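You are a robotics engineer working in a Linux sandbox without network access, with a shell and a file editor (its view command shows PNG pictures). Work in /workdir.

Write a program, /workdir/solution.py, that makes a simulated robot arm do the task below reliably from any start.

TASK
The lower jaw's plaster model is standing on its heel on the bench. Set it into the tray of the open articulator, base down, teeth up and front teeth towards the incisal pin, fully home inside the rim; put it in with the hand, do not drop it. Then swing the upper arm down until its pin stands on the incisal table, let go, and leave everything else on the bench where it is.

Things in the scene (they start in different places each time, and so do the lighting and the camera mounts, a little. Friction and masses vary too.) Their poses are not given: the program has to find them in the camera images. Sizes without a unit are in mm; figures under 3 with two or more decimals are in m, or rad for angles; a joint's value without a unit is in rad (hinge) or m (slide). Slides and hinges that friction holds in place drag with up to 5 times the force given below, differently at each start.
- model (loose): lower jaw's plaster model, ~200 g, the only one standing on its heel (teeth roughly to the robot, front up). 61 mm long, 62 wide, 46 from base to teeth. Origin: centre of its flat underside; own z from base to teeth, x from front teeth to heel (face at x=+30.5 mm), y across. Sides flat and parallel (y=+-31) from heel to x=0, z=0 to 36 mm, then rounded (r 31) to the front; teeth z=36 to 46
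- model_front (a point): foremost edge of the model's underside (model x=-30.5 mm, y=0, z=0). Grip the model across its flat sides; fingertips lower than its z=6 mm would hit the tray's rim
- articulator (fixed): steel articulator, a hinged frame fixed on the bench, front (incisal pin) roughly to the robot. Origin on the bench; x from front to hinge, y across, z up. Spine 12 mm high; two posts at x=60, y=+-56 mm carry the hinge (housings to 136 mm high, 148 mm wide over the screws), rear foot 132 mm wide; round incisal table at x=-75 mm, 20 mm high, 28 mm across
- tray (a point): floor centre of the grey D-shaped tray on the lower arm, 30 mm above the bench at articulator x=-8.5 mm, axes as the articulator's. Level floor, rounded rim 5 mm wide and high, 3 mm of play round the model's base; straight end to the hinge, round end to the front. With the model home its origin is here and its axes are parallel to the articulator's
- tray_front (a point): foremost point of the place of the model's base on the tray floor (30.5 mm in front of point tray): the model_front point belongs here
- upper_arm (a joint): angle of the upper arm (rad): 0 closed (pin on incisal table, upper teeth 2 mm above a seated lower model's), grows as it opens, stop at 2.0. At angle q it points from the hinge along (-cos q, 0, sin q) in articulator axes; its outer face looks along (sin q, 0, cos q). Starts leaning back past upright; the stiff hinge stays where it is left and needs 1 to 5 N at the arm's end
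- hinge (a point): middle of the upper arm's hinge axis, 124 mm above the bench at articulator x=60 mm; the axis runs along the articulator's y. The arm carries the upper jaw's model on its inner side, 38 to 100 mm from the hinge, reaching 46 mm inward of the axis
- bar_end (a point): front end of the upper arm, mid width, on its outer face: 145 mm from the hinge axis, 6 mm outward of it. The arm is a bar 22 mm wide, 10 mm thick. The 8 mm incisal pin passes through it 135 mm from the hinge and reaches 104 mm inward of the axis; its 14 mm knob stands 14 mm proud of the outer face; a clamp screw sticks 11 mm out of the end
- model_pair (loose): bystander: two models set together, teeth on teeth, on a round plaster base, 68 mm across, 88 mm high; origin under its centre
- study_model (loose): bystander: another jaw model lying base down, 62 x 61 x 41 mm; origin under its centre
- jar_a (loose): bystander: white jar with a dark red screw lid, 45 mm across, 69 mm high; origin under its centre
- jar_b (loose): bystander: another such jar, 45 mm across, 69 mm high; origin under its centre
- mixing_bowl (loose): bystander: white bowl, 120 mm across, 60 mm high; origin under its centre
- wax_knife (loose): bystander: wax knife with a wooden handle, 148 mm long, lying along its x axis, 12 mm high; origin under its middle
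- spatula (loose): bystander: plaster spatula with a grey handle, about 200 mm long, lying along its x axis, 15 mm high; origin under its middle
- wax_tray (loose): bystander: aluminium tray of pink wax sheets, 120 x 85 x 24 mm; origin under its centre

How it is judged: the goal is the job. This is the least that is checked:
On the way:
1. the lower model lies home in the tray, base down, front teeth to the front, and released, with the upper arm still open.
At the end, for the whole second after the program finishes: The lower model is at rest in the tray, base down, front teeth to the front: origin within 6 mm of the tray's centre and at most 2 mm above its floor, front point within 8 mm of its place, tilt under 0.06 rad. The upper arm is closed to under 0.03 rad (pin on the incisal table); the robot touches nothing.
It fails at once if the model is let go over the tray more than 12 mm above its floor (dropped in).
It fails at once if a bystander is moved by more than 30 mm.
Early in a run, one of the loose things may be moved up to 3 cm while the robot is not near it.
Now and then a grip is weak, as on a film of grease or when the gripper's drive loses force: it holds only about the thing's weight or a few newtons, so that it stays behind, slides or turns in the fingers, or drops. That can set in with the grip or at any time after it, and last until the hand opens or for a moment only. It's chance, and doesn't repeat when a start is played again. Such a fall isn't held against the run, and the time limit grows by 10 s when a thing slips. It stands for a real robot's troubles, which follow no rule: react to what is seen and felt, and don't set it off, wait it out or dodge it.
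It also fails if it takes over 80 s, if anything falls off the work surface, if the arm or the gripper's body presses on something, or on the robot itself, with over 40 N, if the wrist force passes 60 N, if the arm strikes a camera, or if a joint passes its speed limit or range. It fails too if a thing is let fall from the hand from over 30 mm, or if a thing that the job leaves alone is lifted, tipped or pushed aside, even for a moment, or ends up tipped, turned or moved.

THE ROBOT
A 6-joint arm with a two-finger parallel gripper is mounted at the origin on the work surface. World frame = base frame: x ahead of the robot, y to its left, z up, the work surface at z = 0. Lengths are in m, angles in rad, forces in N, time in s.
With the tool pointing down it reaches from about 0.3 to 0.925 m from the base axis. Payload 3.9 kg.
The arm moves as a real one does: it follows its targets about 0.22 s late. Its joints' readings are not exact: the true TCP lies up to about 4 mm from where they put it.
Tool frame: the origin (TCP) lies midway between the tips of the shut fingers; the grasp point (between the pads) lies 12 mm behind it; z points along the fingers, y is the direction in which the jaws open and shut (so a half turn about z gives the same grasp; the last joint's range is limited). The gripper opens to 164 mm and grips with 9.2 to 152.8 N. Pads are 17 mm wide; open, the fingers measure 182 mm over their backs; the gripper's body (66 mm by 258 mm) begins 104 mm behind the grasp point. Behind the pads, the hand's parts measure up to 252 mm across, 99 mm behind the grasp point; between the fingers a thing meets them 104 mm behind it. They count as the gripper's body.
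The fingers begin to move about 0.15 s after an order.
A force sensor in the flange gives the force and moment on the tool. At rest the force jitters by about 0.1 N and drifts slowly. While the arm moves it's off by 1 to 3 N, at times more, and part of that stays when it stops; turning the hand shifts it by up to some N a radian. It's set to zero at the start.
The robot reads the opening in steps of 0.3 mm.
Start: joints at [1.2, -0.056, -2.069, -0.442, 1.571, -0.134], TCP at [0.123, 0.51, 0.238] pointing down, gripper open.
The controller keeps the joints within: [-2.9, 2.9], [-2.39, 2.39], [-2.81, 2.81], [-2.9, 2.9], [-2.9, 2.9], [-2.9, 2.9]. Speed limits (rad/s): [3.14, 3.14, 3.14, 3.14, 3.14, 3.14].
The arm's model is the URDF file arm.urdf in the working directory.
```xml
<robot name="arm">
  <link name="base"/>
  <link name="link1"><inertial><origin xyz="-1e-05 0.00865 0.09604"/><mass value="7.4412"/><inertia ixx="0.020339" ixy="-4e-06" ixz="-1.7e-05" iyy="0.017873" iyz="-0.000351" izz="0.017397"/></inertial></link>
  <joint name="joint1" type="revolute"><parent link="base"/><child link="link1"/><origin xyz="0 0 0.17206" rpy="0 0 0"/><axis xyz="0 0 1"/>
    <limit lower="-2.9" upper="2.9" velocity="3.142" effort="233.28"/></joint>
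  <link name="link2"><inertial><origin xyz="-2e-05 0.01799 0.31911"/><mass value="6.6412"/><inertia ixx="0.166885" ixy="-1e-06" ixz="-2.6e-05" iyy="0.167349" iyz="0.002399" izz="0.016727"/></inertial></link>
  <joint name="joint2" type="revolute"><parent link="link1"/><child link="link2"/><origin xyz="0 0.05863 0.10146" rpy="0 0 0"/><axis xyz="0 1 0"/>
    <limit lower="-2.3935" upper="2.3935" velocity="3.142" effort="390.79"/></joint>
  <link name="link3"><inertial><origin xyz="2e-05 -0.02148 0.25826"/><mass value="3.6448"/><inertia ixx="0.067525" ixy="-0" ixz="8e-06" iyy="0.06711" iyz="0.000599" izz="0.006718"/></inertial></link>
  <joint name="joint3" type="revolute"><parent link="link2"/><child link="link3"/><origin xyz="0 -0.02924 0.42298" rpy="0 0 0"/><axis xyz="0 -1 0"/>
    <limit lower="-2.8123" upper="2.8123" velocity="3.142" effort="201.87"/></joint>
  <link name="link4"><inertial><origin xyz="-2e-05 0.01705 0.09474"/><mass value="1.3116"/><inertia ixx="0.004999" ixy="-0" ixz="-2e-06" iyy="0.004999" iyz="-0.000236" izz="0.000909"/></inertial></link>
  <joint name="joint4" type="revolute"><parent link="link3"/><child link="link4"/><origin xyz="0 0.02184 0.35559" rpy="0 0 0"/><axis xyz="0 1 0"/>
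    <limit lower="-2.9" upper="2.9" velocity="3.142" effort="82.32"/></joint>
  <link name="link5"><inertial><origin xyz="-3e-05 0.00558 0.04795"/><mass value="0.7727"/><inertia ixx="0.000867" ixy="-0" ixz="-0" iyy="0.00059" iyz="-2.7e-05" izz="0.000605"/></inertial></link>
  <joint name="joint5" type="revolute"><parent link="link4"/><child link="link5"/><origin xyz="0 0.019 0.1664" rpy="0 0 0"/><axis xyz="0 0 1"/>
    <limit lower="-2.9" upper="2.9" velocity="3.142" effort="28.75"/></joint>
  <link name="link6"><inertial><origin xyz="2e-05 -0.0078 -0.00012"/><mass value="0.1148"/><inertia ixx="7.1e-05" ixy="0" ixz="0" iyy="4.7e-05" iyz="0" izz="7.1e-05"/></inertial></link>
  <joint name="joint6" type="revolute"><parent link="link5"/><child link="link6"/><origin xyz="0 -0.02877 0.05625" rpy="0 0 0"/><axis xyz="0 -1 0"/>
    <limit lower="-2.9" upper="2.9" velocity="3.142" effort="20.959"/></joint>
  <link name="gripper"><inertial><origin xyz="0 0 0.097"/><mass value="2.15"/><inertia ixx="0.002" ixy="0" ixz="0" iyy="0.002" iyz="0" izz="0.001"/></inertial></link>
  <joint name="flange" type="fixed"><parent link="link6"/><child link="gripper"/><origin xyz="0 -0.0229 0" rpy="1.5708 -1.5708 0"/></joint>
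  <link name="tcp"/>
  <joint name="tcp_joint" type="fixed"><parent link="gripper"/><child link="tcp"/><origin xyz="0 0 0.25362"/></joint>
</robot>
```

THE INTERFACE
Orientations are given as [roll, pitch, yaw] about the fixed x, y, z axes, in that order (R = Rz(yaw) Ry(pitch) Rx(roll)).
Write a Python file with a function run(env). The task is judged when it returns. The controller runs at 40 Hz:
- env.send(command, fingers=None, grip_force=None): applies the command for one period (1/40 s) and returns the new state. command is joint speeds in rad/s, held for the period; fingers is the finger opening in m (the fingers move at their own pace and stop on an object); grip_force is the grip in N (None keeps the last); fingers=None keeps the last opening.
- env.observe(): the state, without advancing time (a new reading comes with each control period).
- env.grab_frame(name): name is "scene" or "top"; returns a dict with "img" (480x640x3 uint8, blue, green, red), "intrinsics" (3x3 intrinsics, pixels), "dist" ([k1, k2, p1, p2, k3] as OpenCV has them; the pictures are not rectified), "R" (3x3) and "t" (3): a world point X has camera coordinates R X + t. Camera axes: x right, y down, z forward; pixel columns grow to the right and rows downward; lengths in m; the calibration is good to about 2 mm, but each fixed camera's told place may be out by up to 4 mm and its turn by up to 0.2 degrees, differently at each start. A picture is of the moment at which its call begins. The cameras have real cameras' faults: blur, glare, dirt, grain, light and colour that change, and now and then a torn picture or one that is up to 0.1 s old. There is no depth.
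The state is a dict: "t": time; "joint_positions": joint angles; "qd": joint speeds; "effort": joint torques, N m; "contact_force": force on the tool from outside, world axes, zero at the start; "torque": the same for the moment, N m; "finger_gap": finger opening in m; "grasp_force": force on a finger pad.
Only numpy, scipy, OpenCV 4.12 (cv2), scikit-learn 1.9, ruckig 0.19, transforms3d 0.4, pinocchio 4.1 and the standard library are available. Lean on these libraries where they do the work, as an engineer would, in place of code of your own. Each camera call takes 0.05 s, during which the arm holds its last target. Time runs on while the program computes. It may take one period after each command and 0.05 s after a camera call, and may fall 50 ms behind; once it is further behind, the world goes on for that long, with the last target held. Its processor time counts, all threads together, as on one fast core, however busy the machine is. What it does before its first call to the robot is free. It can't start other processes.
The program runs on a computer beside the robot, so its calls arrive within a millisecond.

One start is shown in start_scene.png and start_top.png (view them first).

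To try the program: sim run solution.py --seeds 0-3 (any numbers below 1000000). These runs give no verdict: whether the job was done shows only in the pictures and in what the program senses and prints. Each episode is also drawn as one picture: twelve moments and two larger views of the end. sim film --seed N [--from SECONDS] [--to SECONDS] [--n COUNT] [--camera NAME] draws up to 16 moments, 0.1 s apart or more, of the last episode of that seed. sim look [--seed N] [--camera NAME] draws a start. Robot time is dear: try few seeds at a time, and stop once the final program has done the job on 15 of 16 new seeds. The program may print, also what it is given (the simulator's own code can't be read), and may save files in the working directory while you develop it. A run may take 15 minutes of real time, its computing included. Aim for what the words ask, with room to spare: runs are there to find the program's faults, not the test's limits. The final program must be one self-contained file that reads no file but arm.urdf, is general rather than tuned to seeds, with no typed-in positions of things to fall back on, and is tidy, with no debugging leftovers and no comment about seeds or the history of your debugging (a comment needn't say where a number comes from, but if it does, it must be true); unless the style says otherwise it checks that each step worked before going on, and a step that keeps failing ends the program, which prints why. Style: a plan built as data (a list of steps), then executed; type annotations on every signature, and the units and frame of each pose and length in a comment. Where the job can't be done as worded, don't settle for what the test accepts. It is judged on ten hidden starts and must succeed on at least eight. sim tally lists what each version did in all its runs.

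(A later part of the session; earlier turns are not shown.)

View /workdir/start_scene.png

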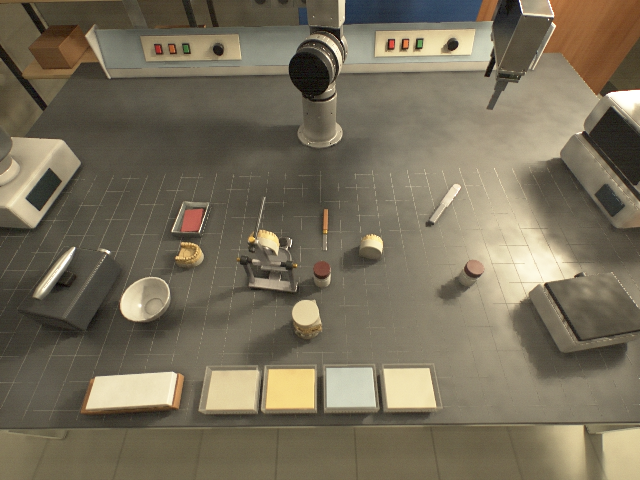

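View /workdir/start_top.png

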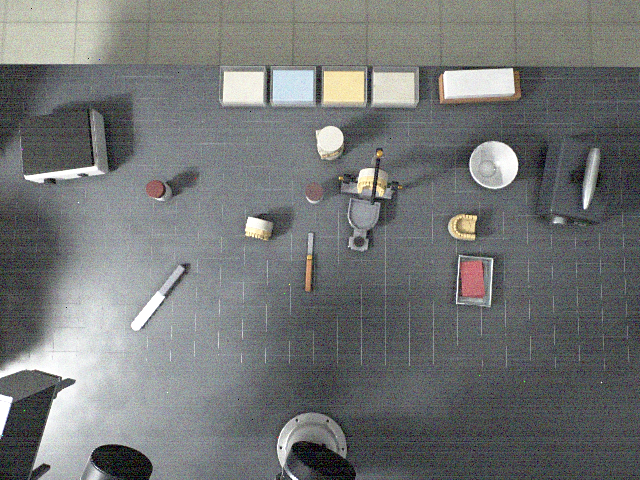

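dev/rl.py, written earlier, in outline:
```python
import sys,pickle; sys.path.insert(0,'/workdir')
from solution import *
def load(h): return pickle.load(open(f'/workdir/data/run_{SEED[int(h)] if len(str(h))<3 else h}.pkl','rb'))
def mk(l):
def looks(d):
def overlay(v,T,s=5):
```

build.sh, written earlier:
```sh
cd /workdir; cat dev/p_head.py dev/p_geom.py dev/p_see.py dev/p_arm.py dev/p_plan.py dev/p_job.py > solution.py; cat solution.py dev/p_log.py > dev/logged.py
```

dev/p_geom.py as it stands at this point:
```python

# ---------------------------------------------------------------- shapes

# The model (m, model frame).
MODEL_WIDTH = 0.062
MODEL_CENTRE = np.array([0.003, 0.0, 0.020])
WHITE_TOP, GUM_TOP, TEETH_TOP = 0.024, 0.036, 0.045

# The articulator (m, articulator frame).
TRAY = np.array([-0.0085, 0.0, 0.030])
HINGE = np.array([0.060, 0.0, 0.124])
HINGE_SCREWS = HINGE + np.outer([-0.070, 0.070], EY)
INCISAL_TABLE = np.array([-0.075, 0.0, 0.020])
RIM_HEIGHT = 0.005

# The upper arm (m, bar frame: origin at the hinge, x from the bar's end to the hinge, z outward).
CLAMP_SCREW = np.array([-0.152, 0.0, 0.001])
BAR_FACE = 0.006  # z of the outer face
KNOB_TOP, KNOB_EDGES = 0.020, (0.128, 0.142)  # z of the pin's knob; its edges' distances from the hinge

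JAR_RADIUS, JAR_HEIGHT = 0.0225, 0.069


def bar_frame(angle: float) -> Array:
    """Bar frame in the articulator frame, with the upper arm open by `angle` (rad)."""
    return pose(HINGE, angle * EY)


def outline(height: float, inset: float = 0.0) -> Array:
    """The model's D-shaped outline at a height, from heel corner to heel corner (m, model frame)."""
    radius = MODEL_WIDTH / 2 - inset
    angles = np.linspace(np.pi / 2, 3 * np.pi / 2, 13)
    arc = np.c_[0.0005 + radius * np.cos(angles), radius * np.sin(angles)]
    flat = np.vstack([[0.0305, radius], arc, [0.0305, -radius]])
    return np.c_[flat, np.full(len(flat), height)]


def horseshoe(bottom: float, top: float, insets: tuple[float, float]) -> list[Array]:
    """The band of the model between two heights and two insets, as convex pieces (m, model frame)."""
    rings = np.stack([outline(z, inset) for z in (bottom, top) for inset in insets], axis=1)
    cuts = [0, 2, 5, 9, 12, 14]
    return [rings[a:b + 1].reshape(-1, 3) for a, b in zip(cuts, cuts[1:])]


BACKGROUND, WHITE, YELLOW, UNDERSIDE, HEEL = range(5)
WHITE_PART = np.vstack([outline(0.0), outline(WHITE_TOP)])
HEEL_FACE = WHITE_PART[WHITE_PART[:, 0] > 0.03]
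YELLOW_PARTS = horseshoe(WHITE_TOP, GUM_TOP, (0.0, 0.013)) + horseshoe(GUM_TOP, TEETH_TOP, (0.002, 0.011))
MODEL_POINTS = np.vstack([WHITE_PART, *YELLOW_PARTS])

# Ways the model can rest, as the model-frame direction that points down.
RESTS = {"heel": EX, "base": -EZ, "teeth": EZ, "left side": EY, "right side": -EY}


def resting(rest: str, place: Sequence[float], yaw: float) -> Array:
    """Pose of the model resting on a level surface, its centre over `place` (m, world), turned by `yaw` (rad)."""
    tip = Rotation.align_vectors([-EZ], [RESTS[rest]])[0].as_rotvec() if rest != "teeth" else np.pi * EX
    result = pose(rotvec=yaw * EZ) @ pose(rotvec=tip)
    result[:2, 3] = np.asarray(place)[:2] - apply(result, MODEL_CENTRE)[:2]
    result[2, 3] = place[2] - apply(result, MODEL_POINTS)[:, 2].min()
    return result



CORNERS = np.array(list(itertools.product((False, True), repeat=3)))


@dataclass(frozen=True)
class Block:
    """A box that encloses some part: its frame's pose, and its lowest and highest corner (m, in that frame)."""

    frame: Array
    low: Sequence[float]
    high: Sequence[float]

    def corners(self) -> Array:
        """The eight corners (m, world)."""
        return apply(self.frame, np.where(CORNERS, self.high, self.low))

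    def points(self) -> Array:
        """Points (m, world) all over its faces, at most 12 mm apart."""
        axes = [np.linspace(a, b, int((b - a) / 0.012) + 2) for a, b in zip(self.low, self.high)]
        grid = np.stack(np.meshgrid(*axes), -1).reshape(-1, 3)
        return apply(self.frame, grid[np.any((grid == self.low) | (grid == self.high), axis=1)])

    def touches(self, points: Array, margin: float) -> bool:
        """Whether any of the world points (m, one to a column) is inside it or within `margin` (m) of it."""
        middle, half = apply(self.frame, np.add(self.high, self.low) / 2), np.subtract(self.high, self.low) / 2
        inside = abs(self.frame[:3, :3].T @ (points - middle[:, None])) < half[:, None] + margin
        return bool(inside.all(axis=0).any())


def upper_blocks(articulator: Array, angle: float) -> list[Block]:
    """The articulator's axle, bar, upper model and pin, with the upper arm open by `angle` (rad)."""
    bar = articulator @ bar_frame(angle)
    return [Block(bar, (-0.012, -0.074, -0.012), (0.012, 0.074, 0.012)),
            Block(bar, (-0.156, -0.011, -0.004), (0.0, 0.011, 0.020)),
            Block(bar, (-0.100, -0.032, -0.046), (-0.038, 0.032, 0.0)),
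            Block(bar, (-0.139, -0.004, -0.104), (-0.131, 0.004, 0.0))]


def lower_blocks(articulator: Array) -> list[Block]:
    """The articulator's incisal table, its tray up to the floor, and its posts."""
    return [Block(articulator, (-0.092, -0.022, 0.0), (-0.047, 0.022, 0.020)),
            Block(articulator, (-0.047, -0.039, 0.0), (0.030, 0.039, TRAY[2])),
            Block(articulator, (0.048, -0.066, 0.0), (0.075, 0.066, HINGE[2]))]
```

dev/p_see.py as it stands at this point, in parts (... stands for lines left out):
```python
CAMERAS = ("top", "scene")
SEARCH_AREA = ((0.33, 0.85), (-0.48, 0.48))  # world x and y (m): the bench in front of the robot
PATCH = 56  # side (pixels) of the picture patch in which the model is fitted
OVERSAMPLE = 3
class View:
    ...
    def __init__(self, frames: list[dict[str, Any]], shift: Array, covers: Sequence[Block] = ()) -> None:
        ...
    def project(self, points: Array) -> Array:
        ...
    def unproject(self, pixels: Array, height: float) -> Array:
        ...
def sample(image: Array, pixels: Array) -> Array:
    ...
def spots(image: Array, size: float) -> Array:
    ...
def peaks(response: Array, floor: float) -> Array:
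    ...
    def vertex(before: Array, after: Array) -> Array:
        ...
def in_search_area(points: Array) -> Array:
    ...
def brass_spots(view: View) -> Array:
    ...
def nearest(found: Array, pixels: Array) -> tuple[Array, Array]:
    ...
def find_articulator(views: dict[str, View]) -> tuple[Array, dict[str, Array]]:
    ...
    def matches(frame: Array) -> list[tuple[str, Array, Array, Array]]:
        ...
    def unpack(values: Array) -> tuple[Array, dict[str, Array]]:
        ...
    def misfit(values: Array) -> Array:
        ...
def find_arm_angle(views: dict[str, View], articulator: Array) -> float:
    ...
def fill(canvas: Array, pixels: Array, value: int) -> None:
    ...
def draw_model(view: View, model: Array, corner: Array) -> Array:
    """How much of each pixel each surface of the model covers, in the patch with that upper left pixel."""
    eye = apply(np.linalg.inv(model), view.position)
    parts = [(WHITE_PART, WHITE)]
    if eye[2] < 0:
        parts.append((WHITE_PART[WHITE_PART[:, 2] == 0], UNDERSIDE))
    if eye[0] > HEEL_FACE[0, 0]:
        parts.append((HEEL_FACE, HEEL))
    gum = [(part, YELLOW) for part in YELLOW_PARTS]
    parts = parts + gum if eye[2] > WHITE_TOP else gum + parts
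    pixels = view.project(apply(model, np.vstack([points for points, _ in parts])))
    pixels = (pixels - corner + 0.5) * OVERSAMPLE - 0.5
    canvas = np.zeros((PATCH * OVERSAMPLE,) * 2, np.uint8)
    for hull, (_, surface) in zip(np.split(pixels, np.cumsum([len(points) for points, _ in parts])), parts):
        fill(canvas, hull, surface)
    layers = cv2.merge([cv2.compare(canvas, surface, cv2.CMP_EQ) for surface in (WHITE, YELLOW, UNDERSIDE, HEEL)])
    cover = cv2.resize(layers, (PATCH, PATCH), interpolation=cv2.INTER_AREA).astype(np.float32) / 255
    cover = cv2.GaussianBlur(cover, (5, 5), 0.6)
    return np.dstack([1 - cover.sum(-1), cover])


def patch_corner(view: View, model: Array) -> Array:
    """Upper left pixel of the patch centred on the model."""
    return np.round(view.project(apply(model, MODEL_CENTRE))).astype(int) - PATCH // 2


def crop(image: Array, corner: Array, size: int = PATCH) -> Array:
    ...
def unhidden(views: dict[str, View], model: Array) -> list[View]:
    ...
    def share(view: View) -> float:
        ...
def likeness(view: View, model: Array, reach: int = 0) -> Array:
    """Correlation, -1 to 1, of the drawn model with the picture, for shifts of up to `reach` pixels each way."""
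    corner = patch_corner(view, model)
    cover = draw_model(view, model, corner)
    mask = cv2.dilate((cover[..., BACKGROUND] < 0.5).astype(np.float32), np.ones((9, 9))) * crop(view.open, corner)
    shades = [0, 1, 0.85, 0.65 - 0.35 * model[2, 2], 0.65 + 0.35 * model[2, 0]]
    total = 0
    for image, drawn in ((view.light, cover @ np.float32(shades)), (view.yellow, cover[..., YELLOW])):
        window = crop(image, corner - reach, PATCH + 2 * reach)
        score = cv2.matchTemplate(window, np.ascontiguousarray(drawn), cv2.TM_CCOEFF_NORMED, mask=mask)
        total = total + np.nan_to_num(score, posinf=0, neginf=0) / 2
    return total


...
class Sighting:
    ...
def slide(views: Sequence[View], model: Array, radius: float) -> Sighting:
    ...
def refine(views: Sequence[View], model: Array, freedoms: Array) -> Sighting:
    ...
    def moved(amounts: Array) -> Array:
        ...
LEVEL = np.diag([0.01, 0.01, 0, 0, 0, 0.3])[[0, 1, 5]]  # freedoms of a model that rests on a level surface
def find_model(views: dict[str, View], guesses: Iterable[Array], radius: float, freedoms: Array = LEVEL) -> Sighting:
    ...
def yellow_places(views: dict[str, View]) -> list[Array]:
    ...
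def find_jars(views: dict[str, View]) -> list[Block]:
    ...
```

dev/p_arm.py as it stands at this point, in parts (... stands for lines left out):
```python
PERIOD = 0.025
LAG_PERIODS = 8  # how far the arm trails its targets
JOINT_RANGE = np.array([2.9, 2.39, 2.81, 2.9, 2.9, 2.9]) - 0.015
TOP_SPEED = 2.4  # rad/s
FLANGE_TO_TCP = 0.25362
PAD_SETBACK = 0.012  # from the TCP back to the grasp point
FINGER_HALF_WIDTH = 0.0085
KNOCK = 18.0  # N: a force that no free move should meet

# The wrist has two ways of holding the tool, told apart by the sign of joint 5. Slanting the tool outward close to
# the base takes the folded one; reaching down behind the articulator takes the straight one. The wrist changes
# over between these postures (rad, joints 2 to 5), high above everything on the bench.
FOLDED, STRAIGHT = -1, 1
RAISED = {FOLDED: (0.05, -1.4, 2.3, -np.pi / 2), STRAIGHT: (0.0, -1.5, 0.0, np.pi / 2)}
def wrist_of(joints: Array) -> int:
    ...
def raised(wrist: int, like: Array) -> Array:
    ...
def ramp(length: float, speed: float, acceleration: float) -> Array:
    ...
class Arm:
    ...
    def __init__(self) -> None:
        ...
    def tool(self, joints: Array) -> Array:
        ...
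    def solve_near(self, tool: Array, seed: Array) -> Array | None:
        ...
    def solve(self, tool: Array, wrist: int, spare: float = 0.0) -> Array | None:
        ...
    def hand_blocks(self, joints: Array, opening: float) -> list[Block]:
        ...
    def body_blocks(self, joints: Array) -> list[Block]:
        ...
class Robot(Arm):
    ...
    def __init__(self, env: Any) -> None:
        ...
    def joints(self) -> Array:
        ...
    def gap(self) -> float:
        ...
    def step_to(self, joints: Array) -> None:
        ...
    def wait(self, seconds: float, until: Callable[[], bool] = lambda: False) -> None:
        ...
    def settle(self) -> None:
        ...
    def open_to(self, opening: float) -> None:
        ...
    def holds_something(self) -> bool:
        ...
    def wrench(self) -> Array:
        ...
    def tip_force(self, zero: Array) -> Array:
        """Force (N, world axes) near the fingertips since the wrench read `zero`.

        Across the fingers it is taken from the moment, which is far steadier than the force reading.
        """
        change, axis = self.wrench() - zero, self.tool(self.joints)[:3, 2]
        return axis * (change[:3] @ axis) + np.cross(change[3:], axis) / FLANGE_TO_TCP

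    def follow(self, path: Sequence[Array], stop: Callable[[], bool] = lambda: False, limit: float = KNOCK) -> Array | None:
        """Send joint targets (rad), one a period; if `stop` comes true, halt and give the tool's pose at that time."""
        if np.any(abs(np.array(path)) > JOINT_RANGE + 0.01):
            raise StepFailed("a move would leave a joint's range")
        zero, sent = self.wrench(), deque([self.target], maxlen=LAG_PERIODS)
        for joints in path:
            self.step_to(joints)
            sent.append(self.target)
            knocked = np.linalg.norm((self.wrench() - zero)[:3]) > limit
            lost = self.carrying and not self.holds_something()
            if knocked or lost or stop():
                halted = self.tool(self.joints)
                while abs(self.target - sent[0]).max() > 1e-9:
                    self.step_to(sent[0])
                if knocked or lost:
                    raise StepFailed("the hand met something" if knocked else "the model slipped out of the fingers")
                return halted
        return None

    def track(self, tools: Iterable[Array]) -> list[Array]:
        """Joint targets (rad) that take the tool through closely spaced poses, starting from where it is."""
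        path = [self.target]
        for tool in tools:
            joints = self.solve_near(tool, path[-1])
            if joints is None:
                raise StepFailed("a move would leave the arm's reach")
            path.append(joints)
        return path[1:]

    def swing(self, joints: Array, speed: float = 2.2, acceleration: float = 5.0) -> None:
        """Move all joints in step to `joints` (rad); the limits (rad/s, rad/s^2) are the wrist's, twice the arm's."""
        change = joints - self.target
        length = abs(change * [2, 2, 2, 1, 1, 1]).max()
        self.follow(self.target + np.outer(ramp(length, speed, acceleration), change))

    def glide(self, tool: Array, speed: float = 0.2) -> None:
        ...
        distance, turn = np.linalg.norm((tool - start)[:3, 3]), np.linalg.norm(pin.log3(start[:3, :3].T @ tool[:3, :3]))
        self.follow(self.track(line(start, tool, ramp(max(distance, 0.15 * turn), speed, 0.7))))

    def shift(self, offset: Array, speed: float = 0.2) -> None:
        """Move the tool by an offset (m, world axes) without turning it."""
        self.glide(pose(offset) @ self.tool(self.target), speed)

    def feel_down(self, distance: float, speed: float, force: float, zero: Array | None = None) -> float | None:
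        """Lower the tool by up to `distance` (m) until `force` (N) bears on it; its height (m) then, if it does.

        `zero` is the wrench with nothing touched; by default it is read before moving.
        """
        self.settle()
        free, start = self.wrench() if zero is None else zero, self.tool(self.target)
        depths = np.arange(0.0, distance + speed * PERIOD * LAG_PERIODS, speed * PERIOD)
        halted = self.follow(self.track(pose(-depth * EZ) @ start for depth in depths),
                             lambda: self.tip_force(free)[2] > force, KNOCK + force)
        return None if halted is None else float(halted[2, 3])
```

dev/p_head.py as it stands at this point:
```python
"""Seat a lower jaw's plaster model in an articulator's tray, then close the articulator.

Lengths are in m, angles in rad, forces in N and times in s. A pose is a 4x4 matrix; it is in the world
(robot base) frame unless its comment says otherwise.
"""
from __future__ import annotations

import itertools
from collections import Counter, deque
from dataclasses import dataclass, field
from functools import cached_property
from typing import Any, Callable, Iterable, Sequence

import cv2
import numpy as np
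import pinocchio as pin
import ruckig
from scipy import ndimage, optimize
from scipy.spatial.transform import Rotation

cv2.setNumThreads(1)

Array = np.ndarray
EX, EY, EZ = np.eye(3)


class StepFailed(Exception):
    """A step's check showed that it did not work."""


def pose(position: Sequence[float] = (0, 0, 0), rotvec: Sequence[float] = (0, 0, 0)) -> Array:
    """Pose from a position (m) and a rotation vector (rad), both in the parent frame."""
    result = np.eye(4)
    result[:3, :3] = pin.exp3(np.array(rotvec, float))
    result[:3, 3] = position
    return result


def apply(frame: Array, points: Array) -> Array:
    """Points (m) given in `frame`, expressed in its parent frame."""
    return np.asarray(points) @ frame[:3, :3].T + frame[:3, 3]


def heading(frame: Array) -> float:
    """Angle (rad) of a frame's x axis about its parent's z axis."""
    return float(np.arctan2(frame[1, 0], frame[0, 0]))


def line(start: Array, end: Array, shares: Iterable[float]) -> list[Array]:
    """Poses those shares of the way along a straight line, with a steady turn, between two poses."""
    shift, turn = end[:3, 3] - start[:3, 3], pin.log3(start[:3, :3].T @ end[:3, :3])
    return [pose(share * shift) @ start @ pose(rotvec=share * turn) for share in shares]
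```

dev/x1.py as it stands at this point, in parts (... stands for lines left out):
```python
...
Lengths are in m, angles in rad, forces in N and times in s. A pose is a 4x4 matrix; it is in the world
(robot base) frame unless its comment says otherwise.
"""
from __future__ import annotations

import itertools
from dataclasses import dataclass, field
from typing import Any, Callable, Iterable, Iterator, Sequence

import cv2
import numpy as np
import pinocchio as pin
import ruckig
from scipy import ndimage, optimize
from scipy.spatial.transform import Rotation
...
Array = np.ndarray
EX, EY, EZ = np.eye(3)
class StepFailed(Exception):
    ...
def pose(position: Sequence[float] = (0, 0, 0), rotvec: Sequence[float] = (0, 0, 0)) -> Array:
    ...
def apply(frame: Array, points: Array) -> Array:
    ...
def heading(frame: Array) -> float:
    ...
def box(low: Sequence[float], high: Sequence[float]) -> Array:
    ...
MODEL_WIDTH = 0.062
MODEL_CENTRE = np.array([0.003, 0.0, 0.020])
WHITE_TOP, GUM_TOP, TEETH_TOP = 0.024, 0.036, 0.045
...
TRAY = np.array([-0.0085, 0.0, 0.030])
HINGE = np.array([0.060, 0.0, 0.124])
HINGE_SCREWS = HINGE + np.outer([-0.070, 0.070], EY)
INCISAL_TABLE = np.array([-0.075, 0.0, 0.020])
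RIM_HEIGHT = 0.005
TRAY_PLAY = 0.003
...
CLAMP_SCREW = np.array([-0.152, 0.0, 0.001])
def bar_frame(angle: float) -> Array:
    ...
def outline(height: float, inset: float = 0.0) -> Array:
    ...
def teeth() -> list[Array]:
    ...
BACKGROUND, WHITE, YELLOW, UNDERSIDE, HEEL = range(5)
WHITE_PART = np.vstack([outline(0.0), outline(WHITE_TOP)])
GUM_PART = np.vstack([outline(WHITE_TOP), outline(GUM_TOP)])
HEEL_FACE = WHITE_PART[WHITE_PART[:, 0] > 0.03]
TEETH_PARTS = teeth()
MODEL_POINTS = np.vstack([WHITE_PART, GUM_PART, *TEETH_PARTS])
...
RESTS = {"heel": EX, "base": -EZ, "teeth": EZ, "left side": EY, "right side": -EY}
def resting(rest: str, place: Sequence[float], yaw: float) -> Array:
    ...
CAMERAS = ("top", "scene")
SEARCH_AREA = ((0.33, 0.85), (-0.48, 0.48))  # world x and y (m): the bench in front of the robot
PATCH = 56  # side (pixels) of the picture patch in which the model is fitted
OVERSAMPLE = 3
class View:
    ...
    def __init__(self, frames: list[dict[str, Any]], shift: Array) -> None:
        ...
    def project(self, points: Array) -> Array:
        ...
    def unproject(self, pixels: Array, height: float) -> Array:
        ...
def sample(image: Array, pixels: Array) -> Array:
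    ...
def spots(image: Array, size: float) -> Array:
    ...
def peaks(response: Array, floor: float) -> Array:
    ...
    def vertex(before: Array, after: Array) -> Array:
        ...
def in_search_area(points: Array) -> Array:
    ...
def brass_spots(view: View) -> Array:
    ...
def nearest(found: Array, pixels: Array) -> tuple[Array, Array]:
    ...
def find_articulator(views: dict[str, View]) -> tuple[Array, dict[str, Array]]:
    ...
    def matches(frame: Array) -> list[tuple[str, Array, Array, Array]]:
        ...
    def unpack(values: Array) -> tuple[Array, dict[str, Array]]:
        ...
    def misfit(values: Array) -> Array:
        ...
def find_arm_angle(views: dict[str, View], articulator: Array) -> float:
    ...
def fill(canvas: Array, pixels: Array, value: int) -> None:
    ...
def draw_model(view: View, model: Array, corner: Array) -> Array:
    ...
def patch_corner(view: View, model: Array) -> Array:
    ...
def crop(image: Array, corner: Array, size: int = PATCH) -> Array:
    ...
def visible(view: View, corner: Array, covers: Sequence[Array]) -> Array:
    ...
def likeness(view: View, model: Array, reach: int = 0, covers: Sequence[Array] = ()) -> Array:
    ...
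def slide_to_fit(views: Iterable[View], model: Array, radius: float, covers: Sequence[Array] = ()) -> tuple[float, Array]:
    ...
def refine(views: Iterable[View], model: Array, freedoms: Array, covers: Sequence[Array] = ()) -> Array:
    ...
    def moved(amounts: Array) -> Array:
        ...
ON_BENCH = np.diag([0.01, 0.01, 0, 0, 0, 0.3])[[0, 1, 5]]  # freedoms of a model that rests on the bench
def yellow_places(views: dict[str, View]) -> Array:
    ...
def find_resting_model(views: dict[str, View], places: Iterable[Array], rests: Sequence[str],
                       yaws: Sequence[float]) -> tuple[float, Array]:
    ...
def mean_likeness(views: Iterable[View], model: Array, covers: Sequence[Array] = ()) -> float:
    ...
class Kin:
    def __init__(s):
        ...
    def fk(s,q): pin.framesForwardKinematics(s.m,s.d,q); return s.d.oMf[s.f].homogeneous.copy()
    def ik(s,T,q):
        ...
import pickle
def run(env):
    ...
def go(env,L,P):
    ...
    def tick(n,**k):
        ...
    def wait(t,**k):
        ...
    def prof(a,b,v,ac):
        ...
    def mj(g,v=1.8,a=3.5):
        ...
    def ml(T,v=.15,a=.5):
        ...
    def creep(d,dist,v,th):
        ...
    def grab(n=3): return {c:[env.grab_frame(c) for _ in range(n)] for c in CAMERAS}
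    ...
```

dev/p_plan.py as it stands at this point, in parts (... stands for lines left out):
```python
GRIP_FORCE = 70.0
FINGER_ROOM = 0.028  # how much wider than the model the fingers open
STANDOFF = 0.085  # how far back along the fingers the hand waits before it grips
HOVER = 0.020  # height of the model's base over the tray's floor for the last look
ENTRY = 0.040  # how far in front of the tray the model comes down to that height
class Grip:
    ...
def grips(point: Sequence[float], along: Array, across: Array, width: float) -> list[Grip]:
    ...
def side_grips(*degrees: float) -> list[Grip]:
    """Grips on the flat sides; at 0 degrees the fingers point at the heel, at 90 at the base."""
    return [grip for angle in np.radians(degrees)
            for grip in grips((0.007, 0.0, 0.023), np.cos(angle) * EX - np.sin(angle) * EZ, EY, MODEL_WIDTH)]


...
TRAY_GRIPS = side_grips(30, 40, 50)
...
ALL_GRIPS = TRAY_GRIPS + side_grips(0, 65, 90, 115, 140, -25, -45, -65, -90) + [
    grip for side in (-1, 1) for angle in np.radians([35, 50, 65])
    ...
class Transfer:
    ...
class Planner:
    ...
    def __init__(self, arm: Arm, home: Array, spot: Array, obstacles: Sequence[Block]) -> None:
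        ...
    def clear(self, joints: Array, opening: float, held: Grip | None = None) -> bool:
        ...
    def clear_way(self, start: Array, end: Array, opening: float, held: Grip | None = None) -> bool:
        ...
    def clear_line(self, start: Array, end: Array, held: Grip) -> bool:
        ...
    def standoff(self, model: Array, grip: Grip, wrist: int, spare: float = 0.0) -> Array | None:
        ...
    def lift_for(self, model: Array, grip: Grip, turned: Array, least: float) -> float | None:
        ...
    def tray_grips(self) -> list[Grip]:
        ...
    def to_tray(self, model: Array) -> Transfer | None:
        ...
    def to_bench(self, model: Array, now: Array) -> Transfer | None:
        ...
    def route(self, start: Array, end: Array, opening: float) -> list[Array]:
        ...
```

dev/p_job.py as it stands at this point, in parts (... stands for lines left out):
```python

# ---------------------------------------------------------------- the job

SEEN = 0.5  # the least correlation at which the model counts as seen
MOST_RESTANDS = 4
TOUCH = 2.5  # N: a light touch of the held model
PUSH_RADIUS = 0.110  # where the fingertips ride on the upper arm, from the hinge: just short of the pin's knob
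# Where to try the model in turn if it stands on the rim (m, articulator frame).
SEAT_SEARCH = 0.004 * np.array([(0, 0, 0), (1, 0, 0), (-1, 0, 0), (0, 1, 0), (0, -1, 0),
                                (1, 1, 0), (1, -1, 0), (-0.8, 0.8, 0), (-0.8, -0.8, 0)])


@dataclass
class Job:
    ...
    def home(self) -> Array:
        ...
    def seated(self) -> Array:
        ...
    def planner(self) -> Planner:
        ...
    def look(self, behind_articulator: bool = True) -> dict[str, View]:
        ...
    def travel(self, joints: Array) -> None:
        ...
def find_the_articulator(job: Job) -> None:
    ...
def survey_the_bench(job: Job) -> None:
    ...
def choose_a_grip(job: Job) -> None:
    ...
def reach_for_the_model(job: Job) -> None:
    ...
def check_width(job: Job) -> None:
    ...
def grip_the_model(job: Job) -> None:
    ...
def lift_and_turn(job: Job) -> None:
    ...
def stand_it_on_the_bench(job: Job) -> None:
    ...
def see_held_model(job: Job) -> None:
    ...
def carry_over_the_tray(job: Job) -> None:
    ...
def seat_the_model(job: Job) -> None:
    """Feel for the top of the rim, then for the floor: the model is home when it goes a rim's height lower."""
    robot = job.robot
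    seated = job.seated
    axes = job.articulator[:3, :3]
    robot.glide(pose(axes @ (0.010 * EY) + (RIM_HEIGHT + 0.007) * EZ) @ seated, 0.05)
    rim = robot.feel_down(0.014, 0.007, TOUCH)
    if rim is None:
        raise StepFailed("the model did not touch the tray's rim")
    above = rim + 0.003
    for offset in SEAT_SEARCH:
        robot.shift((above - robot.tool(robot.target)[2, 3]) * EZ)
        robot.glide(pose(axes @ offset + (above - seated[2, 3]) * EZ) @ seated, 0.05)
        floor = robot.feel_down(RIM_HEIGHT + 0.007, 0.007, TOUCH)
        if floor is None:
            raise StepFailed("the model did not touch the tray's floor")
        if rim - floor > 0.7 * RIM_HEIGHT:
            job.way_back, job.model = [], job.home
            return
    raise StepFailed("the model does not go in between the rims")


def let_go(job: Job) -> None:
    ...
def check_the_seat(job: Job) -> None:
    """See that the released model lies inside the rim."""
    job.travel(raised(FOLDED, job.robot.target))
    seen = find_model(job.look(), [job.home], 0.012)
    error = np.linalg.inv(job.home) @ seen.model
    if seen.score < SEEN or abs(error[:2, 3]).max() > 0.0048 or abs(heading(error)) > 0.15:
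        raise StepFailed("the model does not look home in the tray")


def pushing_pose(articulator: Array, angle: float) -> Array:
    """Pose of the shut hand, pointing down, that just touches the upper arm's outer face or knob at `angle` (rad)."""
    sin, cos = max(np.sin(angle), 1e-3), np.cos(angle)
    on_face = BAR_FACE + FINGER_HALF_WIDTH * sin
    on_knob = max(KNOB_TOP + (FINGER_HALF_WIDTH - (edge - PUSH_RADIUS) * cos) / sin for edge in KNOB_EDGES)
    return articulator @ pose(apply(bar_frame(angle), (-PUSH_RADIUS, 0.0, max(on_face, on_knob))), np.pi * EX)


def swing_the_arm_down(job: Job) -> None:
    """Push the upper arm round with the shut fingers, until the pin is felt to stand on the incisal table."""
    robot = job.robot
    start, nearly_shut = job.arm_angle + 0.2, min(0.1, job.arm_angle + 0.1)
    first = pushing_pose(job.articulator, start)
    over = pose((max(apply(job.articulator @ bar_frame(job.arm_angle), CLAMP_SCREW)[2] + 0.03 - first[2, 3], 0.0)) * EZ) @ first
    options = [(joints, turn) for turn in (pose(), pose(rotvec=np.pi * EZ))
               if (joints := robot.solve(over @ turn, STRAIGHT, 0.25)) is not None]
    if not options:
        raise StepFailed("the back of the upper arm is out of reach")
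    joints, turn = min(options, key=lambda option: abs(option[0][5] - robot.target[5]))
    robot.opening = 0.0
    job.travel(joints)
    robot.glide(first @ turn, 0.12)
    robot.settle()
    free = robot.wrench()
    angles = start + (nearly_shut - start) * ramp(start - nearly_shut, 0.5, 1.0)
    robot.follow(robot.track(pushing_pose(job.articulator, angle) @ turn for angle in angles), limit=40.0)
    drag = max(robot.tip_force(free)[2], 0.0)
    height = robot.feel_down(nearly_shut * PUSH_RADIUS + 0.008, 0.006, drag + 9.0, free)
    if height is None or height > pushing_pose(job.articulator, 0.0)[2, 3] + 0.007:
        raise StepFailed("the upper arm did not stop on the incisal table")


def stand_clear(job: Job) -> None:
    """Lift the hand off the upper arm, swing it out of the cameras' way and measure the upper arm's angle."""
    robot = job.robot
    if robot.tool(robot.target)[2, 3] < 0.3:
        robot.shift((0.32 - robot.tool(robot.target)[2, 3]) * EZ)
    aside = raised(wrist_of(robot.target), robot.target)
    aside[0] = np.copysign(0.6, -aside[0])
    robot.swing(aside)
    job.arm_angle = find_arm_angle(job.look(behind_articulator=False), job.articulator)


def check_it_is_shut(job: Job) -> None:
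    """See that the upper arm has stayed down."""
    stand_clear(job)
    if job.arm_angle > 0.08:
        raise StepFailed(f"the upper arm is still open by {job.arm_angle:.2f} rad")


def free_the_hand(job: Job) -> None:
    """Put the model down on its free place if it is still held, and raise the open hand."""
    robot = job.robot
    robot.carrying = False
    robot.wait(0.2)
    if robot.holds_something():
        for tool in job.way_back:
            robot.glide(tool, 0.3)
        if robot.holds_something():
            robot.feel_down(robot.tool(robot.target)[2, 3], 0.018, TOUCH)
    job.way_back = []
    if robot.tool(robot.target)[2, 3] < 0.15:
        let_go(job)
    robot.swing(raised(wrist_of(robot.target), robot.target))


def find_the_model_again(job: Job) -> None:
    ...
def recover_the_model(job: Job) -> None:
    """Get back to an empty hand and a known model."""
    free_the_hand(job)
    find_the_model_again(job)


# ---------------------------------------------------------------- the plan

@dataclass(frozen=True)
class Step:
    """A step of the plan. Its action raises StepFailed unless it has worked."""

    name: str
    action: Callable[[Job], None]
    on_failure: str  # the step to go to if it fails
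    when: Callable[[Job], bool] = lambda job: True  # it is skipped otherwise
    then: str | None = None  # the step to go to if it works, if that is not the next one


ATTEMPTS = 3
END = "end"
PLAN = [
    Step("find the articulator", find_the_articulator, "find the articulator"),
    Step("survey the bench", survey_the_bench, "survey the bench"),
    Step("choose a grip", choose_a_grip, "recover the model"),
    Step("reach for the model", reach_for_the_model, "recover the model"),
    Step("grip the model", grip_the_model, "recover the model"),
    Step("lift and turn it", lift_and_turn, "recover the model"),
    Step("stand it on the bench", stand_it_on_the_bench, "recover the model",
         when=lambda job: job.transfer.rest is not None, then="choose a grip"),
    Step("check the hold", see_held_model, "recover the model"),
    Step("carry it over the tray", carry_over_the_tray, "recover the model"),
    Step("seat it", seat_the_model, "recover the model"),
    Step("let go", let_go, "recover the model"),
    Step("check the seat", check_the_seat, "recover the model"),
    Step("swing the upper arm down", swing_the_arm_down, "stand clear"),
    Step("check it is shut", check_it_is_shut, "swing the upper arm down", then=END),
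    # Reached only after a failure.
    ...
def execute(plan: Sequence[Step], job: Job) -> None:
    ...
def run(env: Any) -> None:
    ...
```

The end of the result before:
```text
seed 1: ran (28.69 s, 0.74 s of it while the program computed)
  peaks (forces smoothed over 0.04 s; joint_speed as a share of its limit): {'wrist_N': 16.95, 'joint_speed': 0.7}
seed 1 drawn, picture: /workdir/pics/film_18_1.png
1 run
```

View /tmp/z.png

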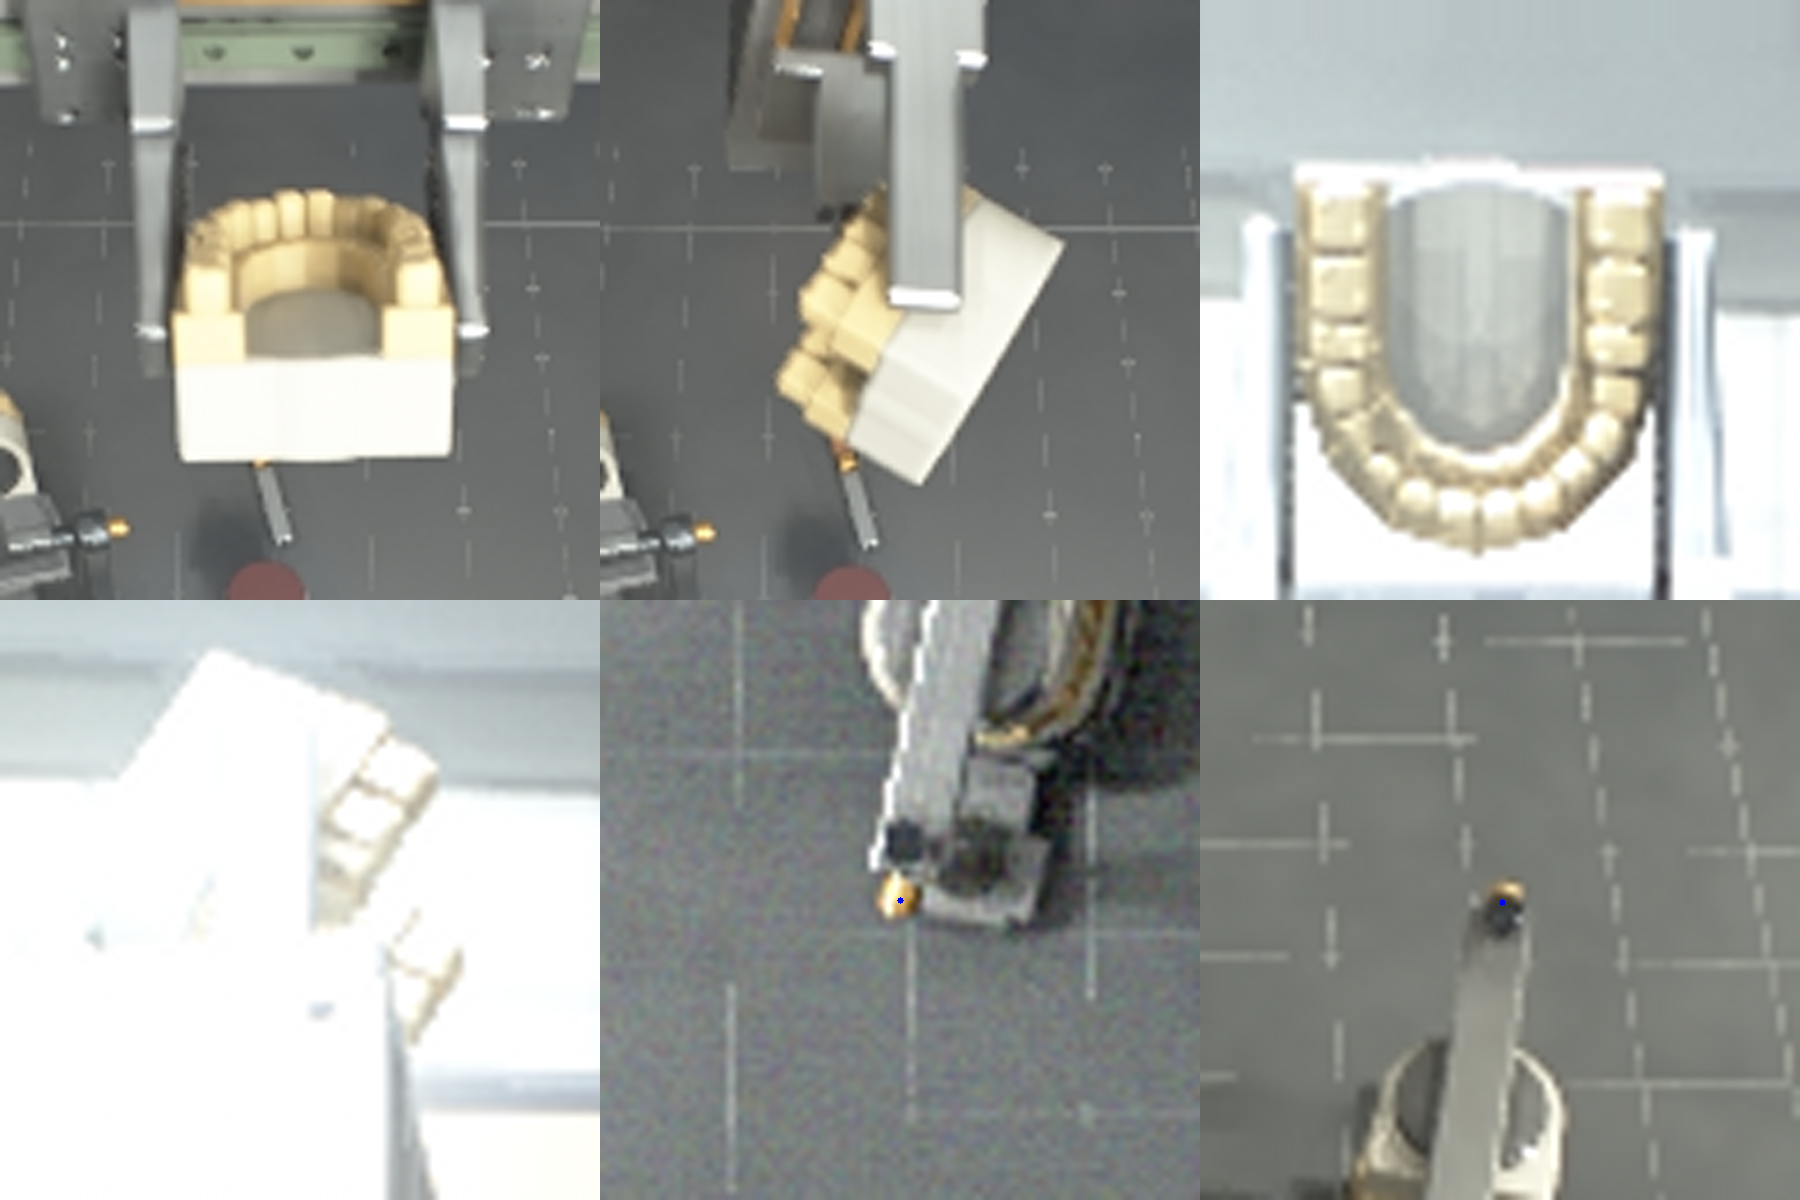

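```bash
cd /workdir; python3 - <<'E'
exec(open('dev/sub.py').read())
between('p_geom.py',"BACKGROUND, WHITE","# Ways the model",'''BACKGROUND, WHITE, UNDERSIDE, HEEL, TONGUE, GUM, TEETH = range(7)  # the surfaces that are told apart
WHITE_PART = np.vstack([outline(0.0), outline(WHITE_TOP)])
# Flat faces of the white part: corners, outward normal and surface.
WHITE_FACES = [(outline(0.0), -EZ, UNDERSIDE), (outline(WHITE_TOP), EZ, TONGUE),
               (WHITE_PART[WHITE_PART[:, 0] > 0.03], EX, HEEL)]
GUM_PARTS = horseshoe(WHITE_TOP, GUM_TOP, (0.0, 0.015))
TEETH_PARTS = horseshoe(GUM_TOP, TEETH_TOP, (0.003, 0.012))
MODEL_POINTS = np.vstack([WHITE_PART, *TEETH_PARTS])

''')
between('p_see.py',"    parts = [(WHITE_PART, WHITE)]","    pixels = view.project(apply(model, np.vstack",'''    white = [(WHITE_PART, WHITE)] + [(face, surface) for face, normal, surface in WHITE_FACES if (eye - face[0]) @ normal > 0]
    yellow = [(part, GUM) for part in GUM_PARTS] + [(part, TEETH) for part in TEETH_PARTS]
    parts = white + yellow if eye[2] > WHITE_TOP else yellow[::-1] + white
''')
between('p_see.py',"    layers = cv2.merge","def patch_corner",'''    layers = [cv2.resize(cv2.compare(canvas, surface, cv2.CMP_EQ), (PATCH, PATCH), interpolation=cv2.INTER_AREA)
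              for surface in range(TEETH + 1)]
    return cv2.GaussianBlur(np.dstack(layers).astype(np.float32) / 255, (5, 5), 0.6)


''')
between('p_see.py',"    shades = [","        window = crop",'''    up = model[2, :3]  # the light comes from above
    shades = np.float32([0, 1 - 0.5 * abs(up[2]), 0.65 - 0.35 * up[2], 0.65 + 0.35 * up[0], 0.4, 0.85 - 0.3 * abs(up[2]), 0.85])
    total = 0
    for image, drawn in ((view.light, cover @ shades), (view.yellow, cover[..., GUM] + cover[..., TEETH])):
''')
E
sh dev/build.sh
cat > dev/t7.py <<'E'
import sys,time; sys.path.insert(0,'dev')
from rl import *
O=[];A=Arm()
for h in sys.argv[1:]:
    d=load(h)
    for l,V in looks(d):
        if 'found' in l and any(k in l['tag'] for k in ('hold','carry','the seat')):
            g=l['guesses'][0]
            if 'seat' not in l['tag']:
                T=Block(*l['covers'][0]).frame; ref=min((T@np.linalg.inv(x.tool) for x in TRAY_GRIPS),key=lambda M:-M[2,2])
            else: ref=g
            out=[]
            for names in (['top'],['scene'],['top','scene']):
                U={n:V[n] for n in names}
                if len(unhidden(U,g))<len(names): out.append('-'); continue
                s=find_model(U,[g],l['radius'],l['freedoms']);best=s
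                out.append((round(s.score,2),((apply(s.model,MODEL_CENTRE)-apply(ref,MODEL_CENTRE))[:2]*1e3).round(1).tolist(),pin.log3(ref[:3,:3].T@s.model[:3,:3])[1:].round(2).tolist()))
            print(h,l['tag'][:14],*out)
            if out!=['-']*3: o=np.hstack([overlay(v,best.model) for v in V.values()]);cv2.putText(o,h+' '+l['tag'],(3,14),0,.5,(0,255,0));O.append(o)
sheet(O)
E
python3 dev/t7.py 2 3
```

View /tmp/z.png

```text
2 check the hold - (0.8, [-1.1, 4.7], [0.02, -0.0]) -
2 carry it over  (0.72, [-5.5, 3.9], [-0.02, -0.01]) - -
2 check the hold (0.8, [0.7, 4.4], [-0.03, 0.0]) (0.77, [3.9, 3.2], [-0.01, -0.0]) (0.79, [1.1, 4.5], [-0.02, -0.01])
2 check the seat (0.73, [-0.7, -0.3], [0.0, 0.0]) - -
3 check the hold (0.69, [-5.1, 3.1], [0.04, -0.01]) (0.75, [-4.4, 3.6], [0.04, -0.0]) (0.72, [-5.0, 3.3], [0.05, -0.01])
3 carry it over  (0.67, [-5.6, 5.7], [0.04, -0.0]) - -
3 check the seat (0.71, [-1.0, 8.1], [-0.0, -0.06]) - -
3 check the hold (0.75, [-0.8, 2.8], [-0.01, -0.01]) (0.8, [-2.6, 2.5], [0.07, 0.0]) (0.77, [-1.6, 2.6], [0.04, -0.01])
3 carry it over  (0.71, [-0.9, 3.0], [-0.02, -0.0]) - -
3 check the hold - (0.75, [-2.8, 4.1], [0.02, 0.0]) -
```

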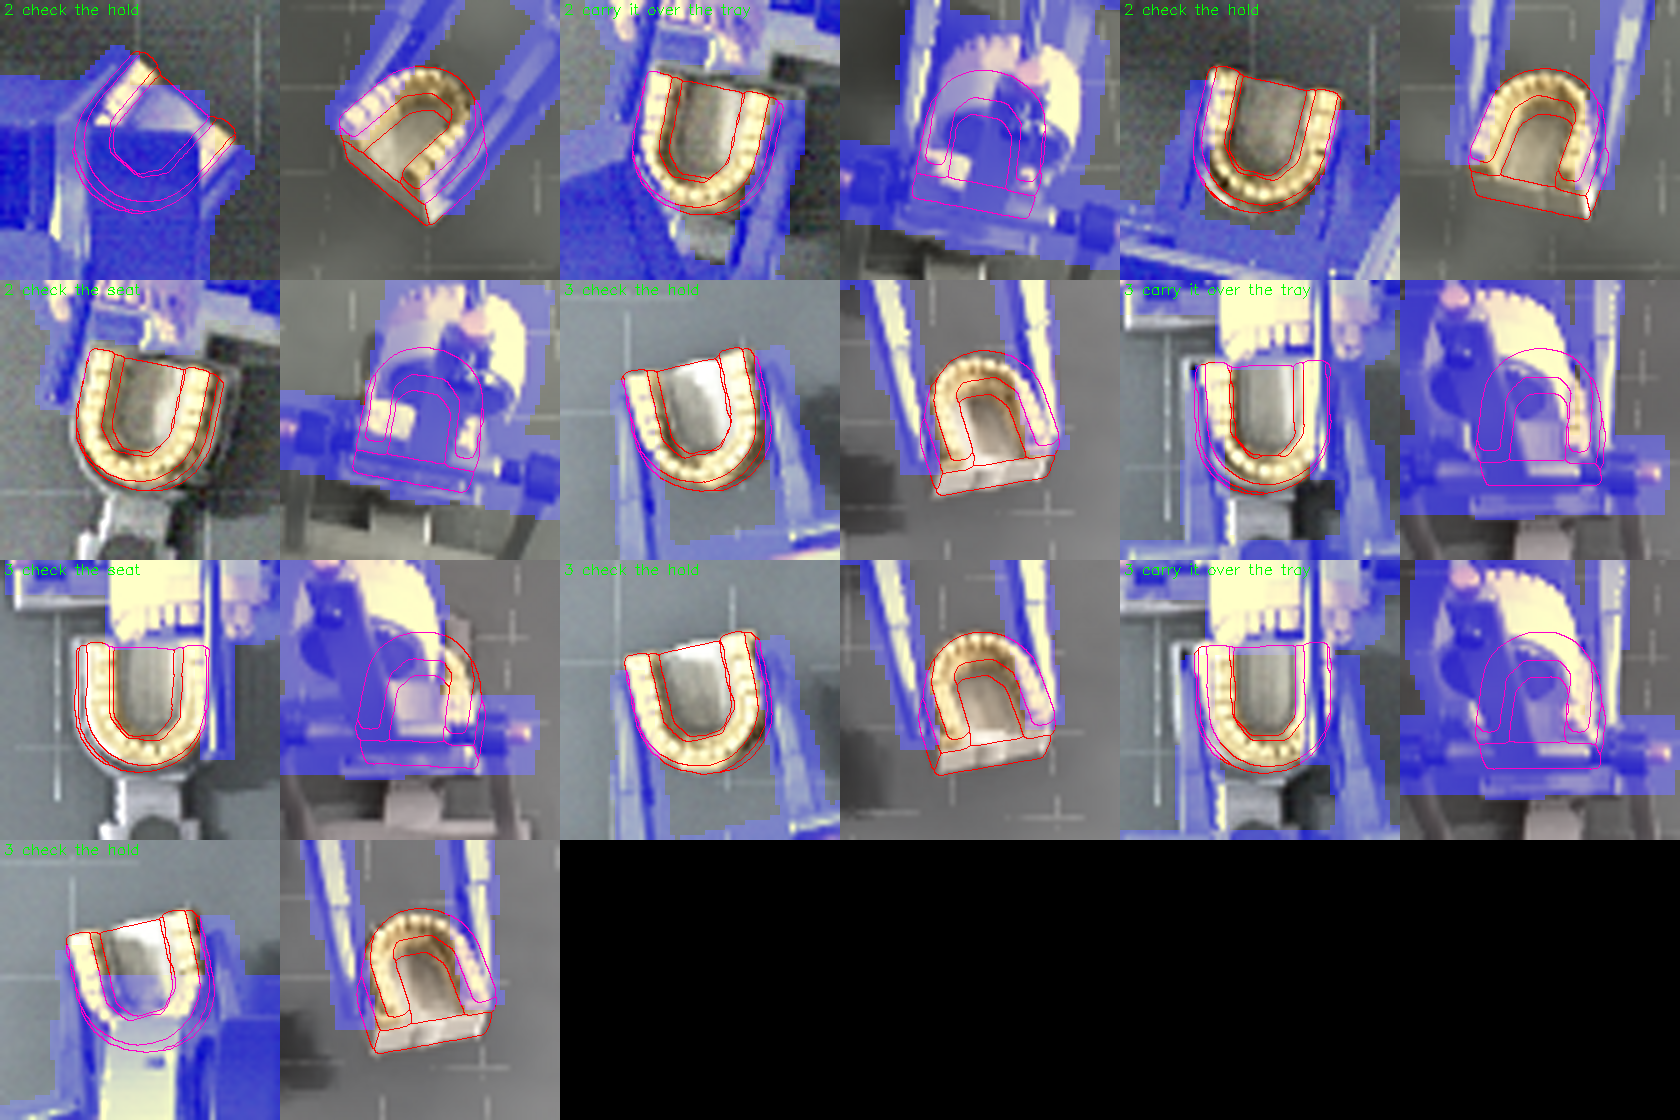

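```bash
cd /workdir; python3 - <<'E'
exec(open('dev/sub.py').read())
between('p_arm.py',"    def follow(","    def track(",'''    def follow(self, path: Iterable[Array], stop: Callable[[], bool] = lambda: False, limit: float = KNOCK) -> Array | None:
        """Send joint targets (rad), one a period; if `stop` comes true, halt and give the tool's pose at that time.

        Fails if the force on the tool passes `limit` (N), or if the carried model is lost.
        """
        limit = max(limit, np.linalg.norm(self.wrench()[:3]) + 6.0)
        sent = deque([self.target], maxlen=LAG_PERIODS)
        for joints in path:
            if np.any(abs(joints) > JOINT_RANGE + 0.01):
                raise StepFailed("a move would leave a joint's range")
            self.step_to(joints)
            sent.append(self.target)
            knocked = np.linalg.norm(self.wrench()[:3]) > limit
            lost = self.carrying and not self.holds_something()
            if knocked or lost or stop():
                halted = self.tool(self.joints)
                while abs(self.target - sent[0]).max() > 1e-9:
                    self.step_to(sent[0])
                if knocked or lost:
                    raise StepFailed("the hand met something" if knocked else "the model slipped out of the fingers")
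                return halted
        return None

''')
between('p_arm.py',"    def track(","    def swing(",'''    def track(self, tools: Iterable[Array]) -> Iterator[Array]:
        """Joint targets (rad) that take the tool through closely spaced poses, starting from where it is."""
        for tool in tools:
            joints = self.solve_near(tool, self.target)
            if joints is None:
                raise StepFailed("a move would leave the arm's reach")
            yield joints

''')
s=open('dev/p_arm.py').read(); s=s[:s.index("    def feel_down(")]+'''    def feel_down(self, distance: float, speed: float, force: float, give: float = 0.0) -> float | None:
        """Lower the tool by up to `distance` (m) at `speed` (m/s) until it meets `force` (N) more than at first.

        Gives its height (m) then, or None. It yields to sideways forces by `give` (m/s for each N).
        """
        self.settle()
        zero = self.wrench()

        def descent(tool: Array) -> Iterator[Array]:
            for _ in range(round(distance / speed / PERIOD) + LAG_PERIODS):
                sideways = self.tip_force(zero) * [1, 1, 0]
                drift = give * (sideways - np.clip(sideways, -FORCE_NOISE, FORCE_NOISE))
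                tool = pose((np.clip(drift, -speed, speed) - speed * EZ) * PERIOD) @ tool
                yield tool

        halted = self.follow(self.track(descent(self.tool(self.target))), lambda: self.tip_force(zero)[2] > force,
                             KNOCK + np.linalg.norm(zero[:3]))
        return None if halted is None else float(halted[2, 3])

'''
open('dev/p_arm.py','w').write(s)
sub('p_arm.py',("KNOCK = 18.0  # N: a force that no free move should meet","KNOCK = 20.0  # N: a force that no free move should meet\nFORCE_NOISE = 0.7  # N"))
sub('p_head.py',("Iterable, Sequence","Iterable, Iterator, Sequence"))
sub('p_plan.py',("(0.007, 0.0, 0.023)","(0.007, 0.0, 0.0245)"))
between('p_job.py',"def pushing_pose","def swing_the_arm_down",'''def pushing_pose(articulator: Array, angle: float) -> Array:
    """Pose of the shut hand, pointing down, that just touches the upper arm when that is open by `angle` (rad).

    While the arm stands steep, the fingers' side bears on the pin's knob; after that their tips' edge bears on the
    outer face. Either way the contact stays on the same spot of the fingers, so they do not rub.
    """
    knob = apply(bar_frame(angle), [(-edge, 0.0, KNOB_TOP) for edge in KNOB_EDGES])
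    handover = np.arccos((KNOB_TOP - BAR_FACE) / KNOB_OVERLAP)
    if angle > handover:
        tip_edge = np.array([knob[:, 0].max(), 0.0, knob[0, 2] - KNOB_OVERLAP])
    else:
        tip_edge = apply(bar_frame(angle), (KNOB_OVERLAP * np.sin(handover) - KNOB_EDGES[0], 0.0, BAR_FACE))
    return articulator @ pose(tip_edge + FINGER_HALF_WIDTH * EX, np.pi * EX)


''')
between('p_job.py',"    robot.glide(first @ turn, 0.12)","def stand_clear",'''    robot.glide(first @ turn, 0.12)
    angles = start + (nearly_shut - start) * ramp(start - nearly_shut, 0.55, 1.0)
    robot.follow(robot.track(pushing_pose(job.articulator, angle) @ turn for angle in angles), limit=40.0)
    shut = pushing_pose(job.articulator, 0.0)[2, 3]
    for _ in range(2):  # the first touch may only be the hinge's drag
        height = robot.feel_down(robot.tool(robot.target)[2, 3] - shut + 0.014, 0.005, PRESS)
        if height is not None and height < shut + 0.006:
            return
    raise StepFailed("the upper arm did not stop on the incisal table")


''')
sub('p_job.py',("PUSH_RADIUS = 0.110  # where the fingertips ride on the upper arm, from the hinge: just short of the pin's knob","PRESS = 9.0  # N: more than the hinge's drag at the fingertips\nKNOB_OVERLAP = 0.030  # how far below the pin's knob the fingertips reach when they push it"),
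("min(0.1, job.arm_angle + 0.1)","0.06"),
("floor = robot.feel_down(RIM_HEIGHT + 0.007, 0.007, TOUCH)","floor = robot.feel_down(RIM_HEIGHT + 0.007, 0.005, TOUCH, give=0.003)"),
("abs(error[:2, 3]).max() > 0.0048 or abs(heading(error)) > 0.15","abs(error[:2, 3]).max() > 0.0085 or abs(heading(error)) > 0.15"),
("job.arm_angle > 0.08","job.arm_angle > 0.12"),('check_it_is_shut, "swing the upper arm down"','check_it_is_shut, "stand clear"'),
("""            robot.feel_down(robot.tool(robot.target)[2, 3], 0.018, TOUCH)""","""            robot.shift(min(0.05 - robot.tool(robot.target)[2, 3], 0.0) * EZ, 0.05)
            robot.feel_down(0.05, 0.012, TOUCH)"""))
E
sed -n '/def free_the_hand/,/^def find_the_model_again/p' dev/p_job.py
```

```text
def free_the_hand(job: Job) -> None:
    """Put the model down on its free place if it is still held, and raise the open hand."""
    robot = job.robot
    robot.carrying = False
    robot.wait(0.2)
    if robot.holds_something():
        for tool in job.way_back:
            robot.glide(tool, 0.3)
        if robot.holds_something():
            robot.shift(min(0.05 - robot.tool(robot.target)[2, 3], 0.0) * EZ, 0.05)
            robot.feel_down(0.05, 0.012, TOUCH)
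    job.way_back = []
    if robot.tool(robot.target)[2, 3] < 0.15:
        let_go(job)
    robot.swing(raised(wrist_of(robot.target), robot.target))


def find_the_model_again(job: Job) -> None:
```

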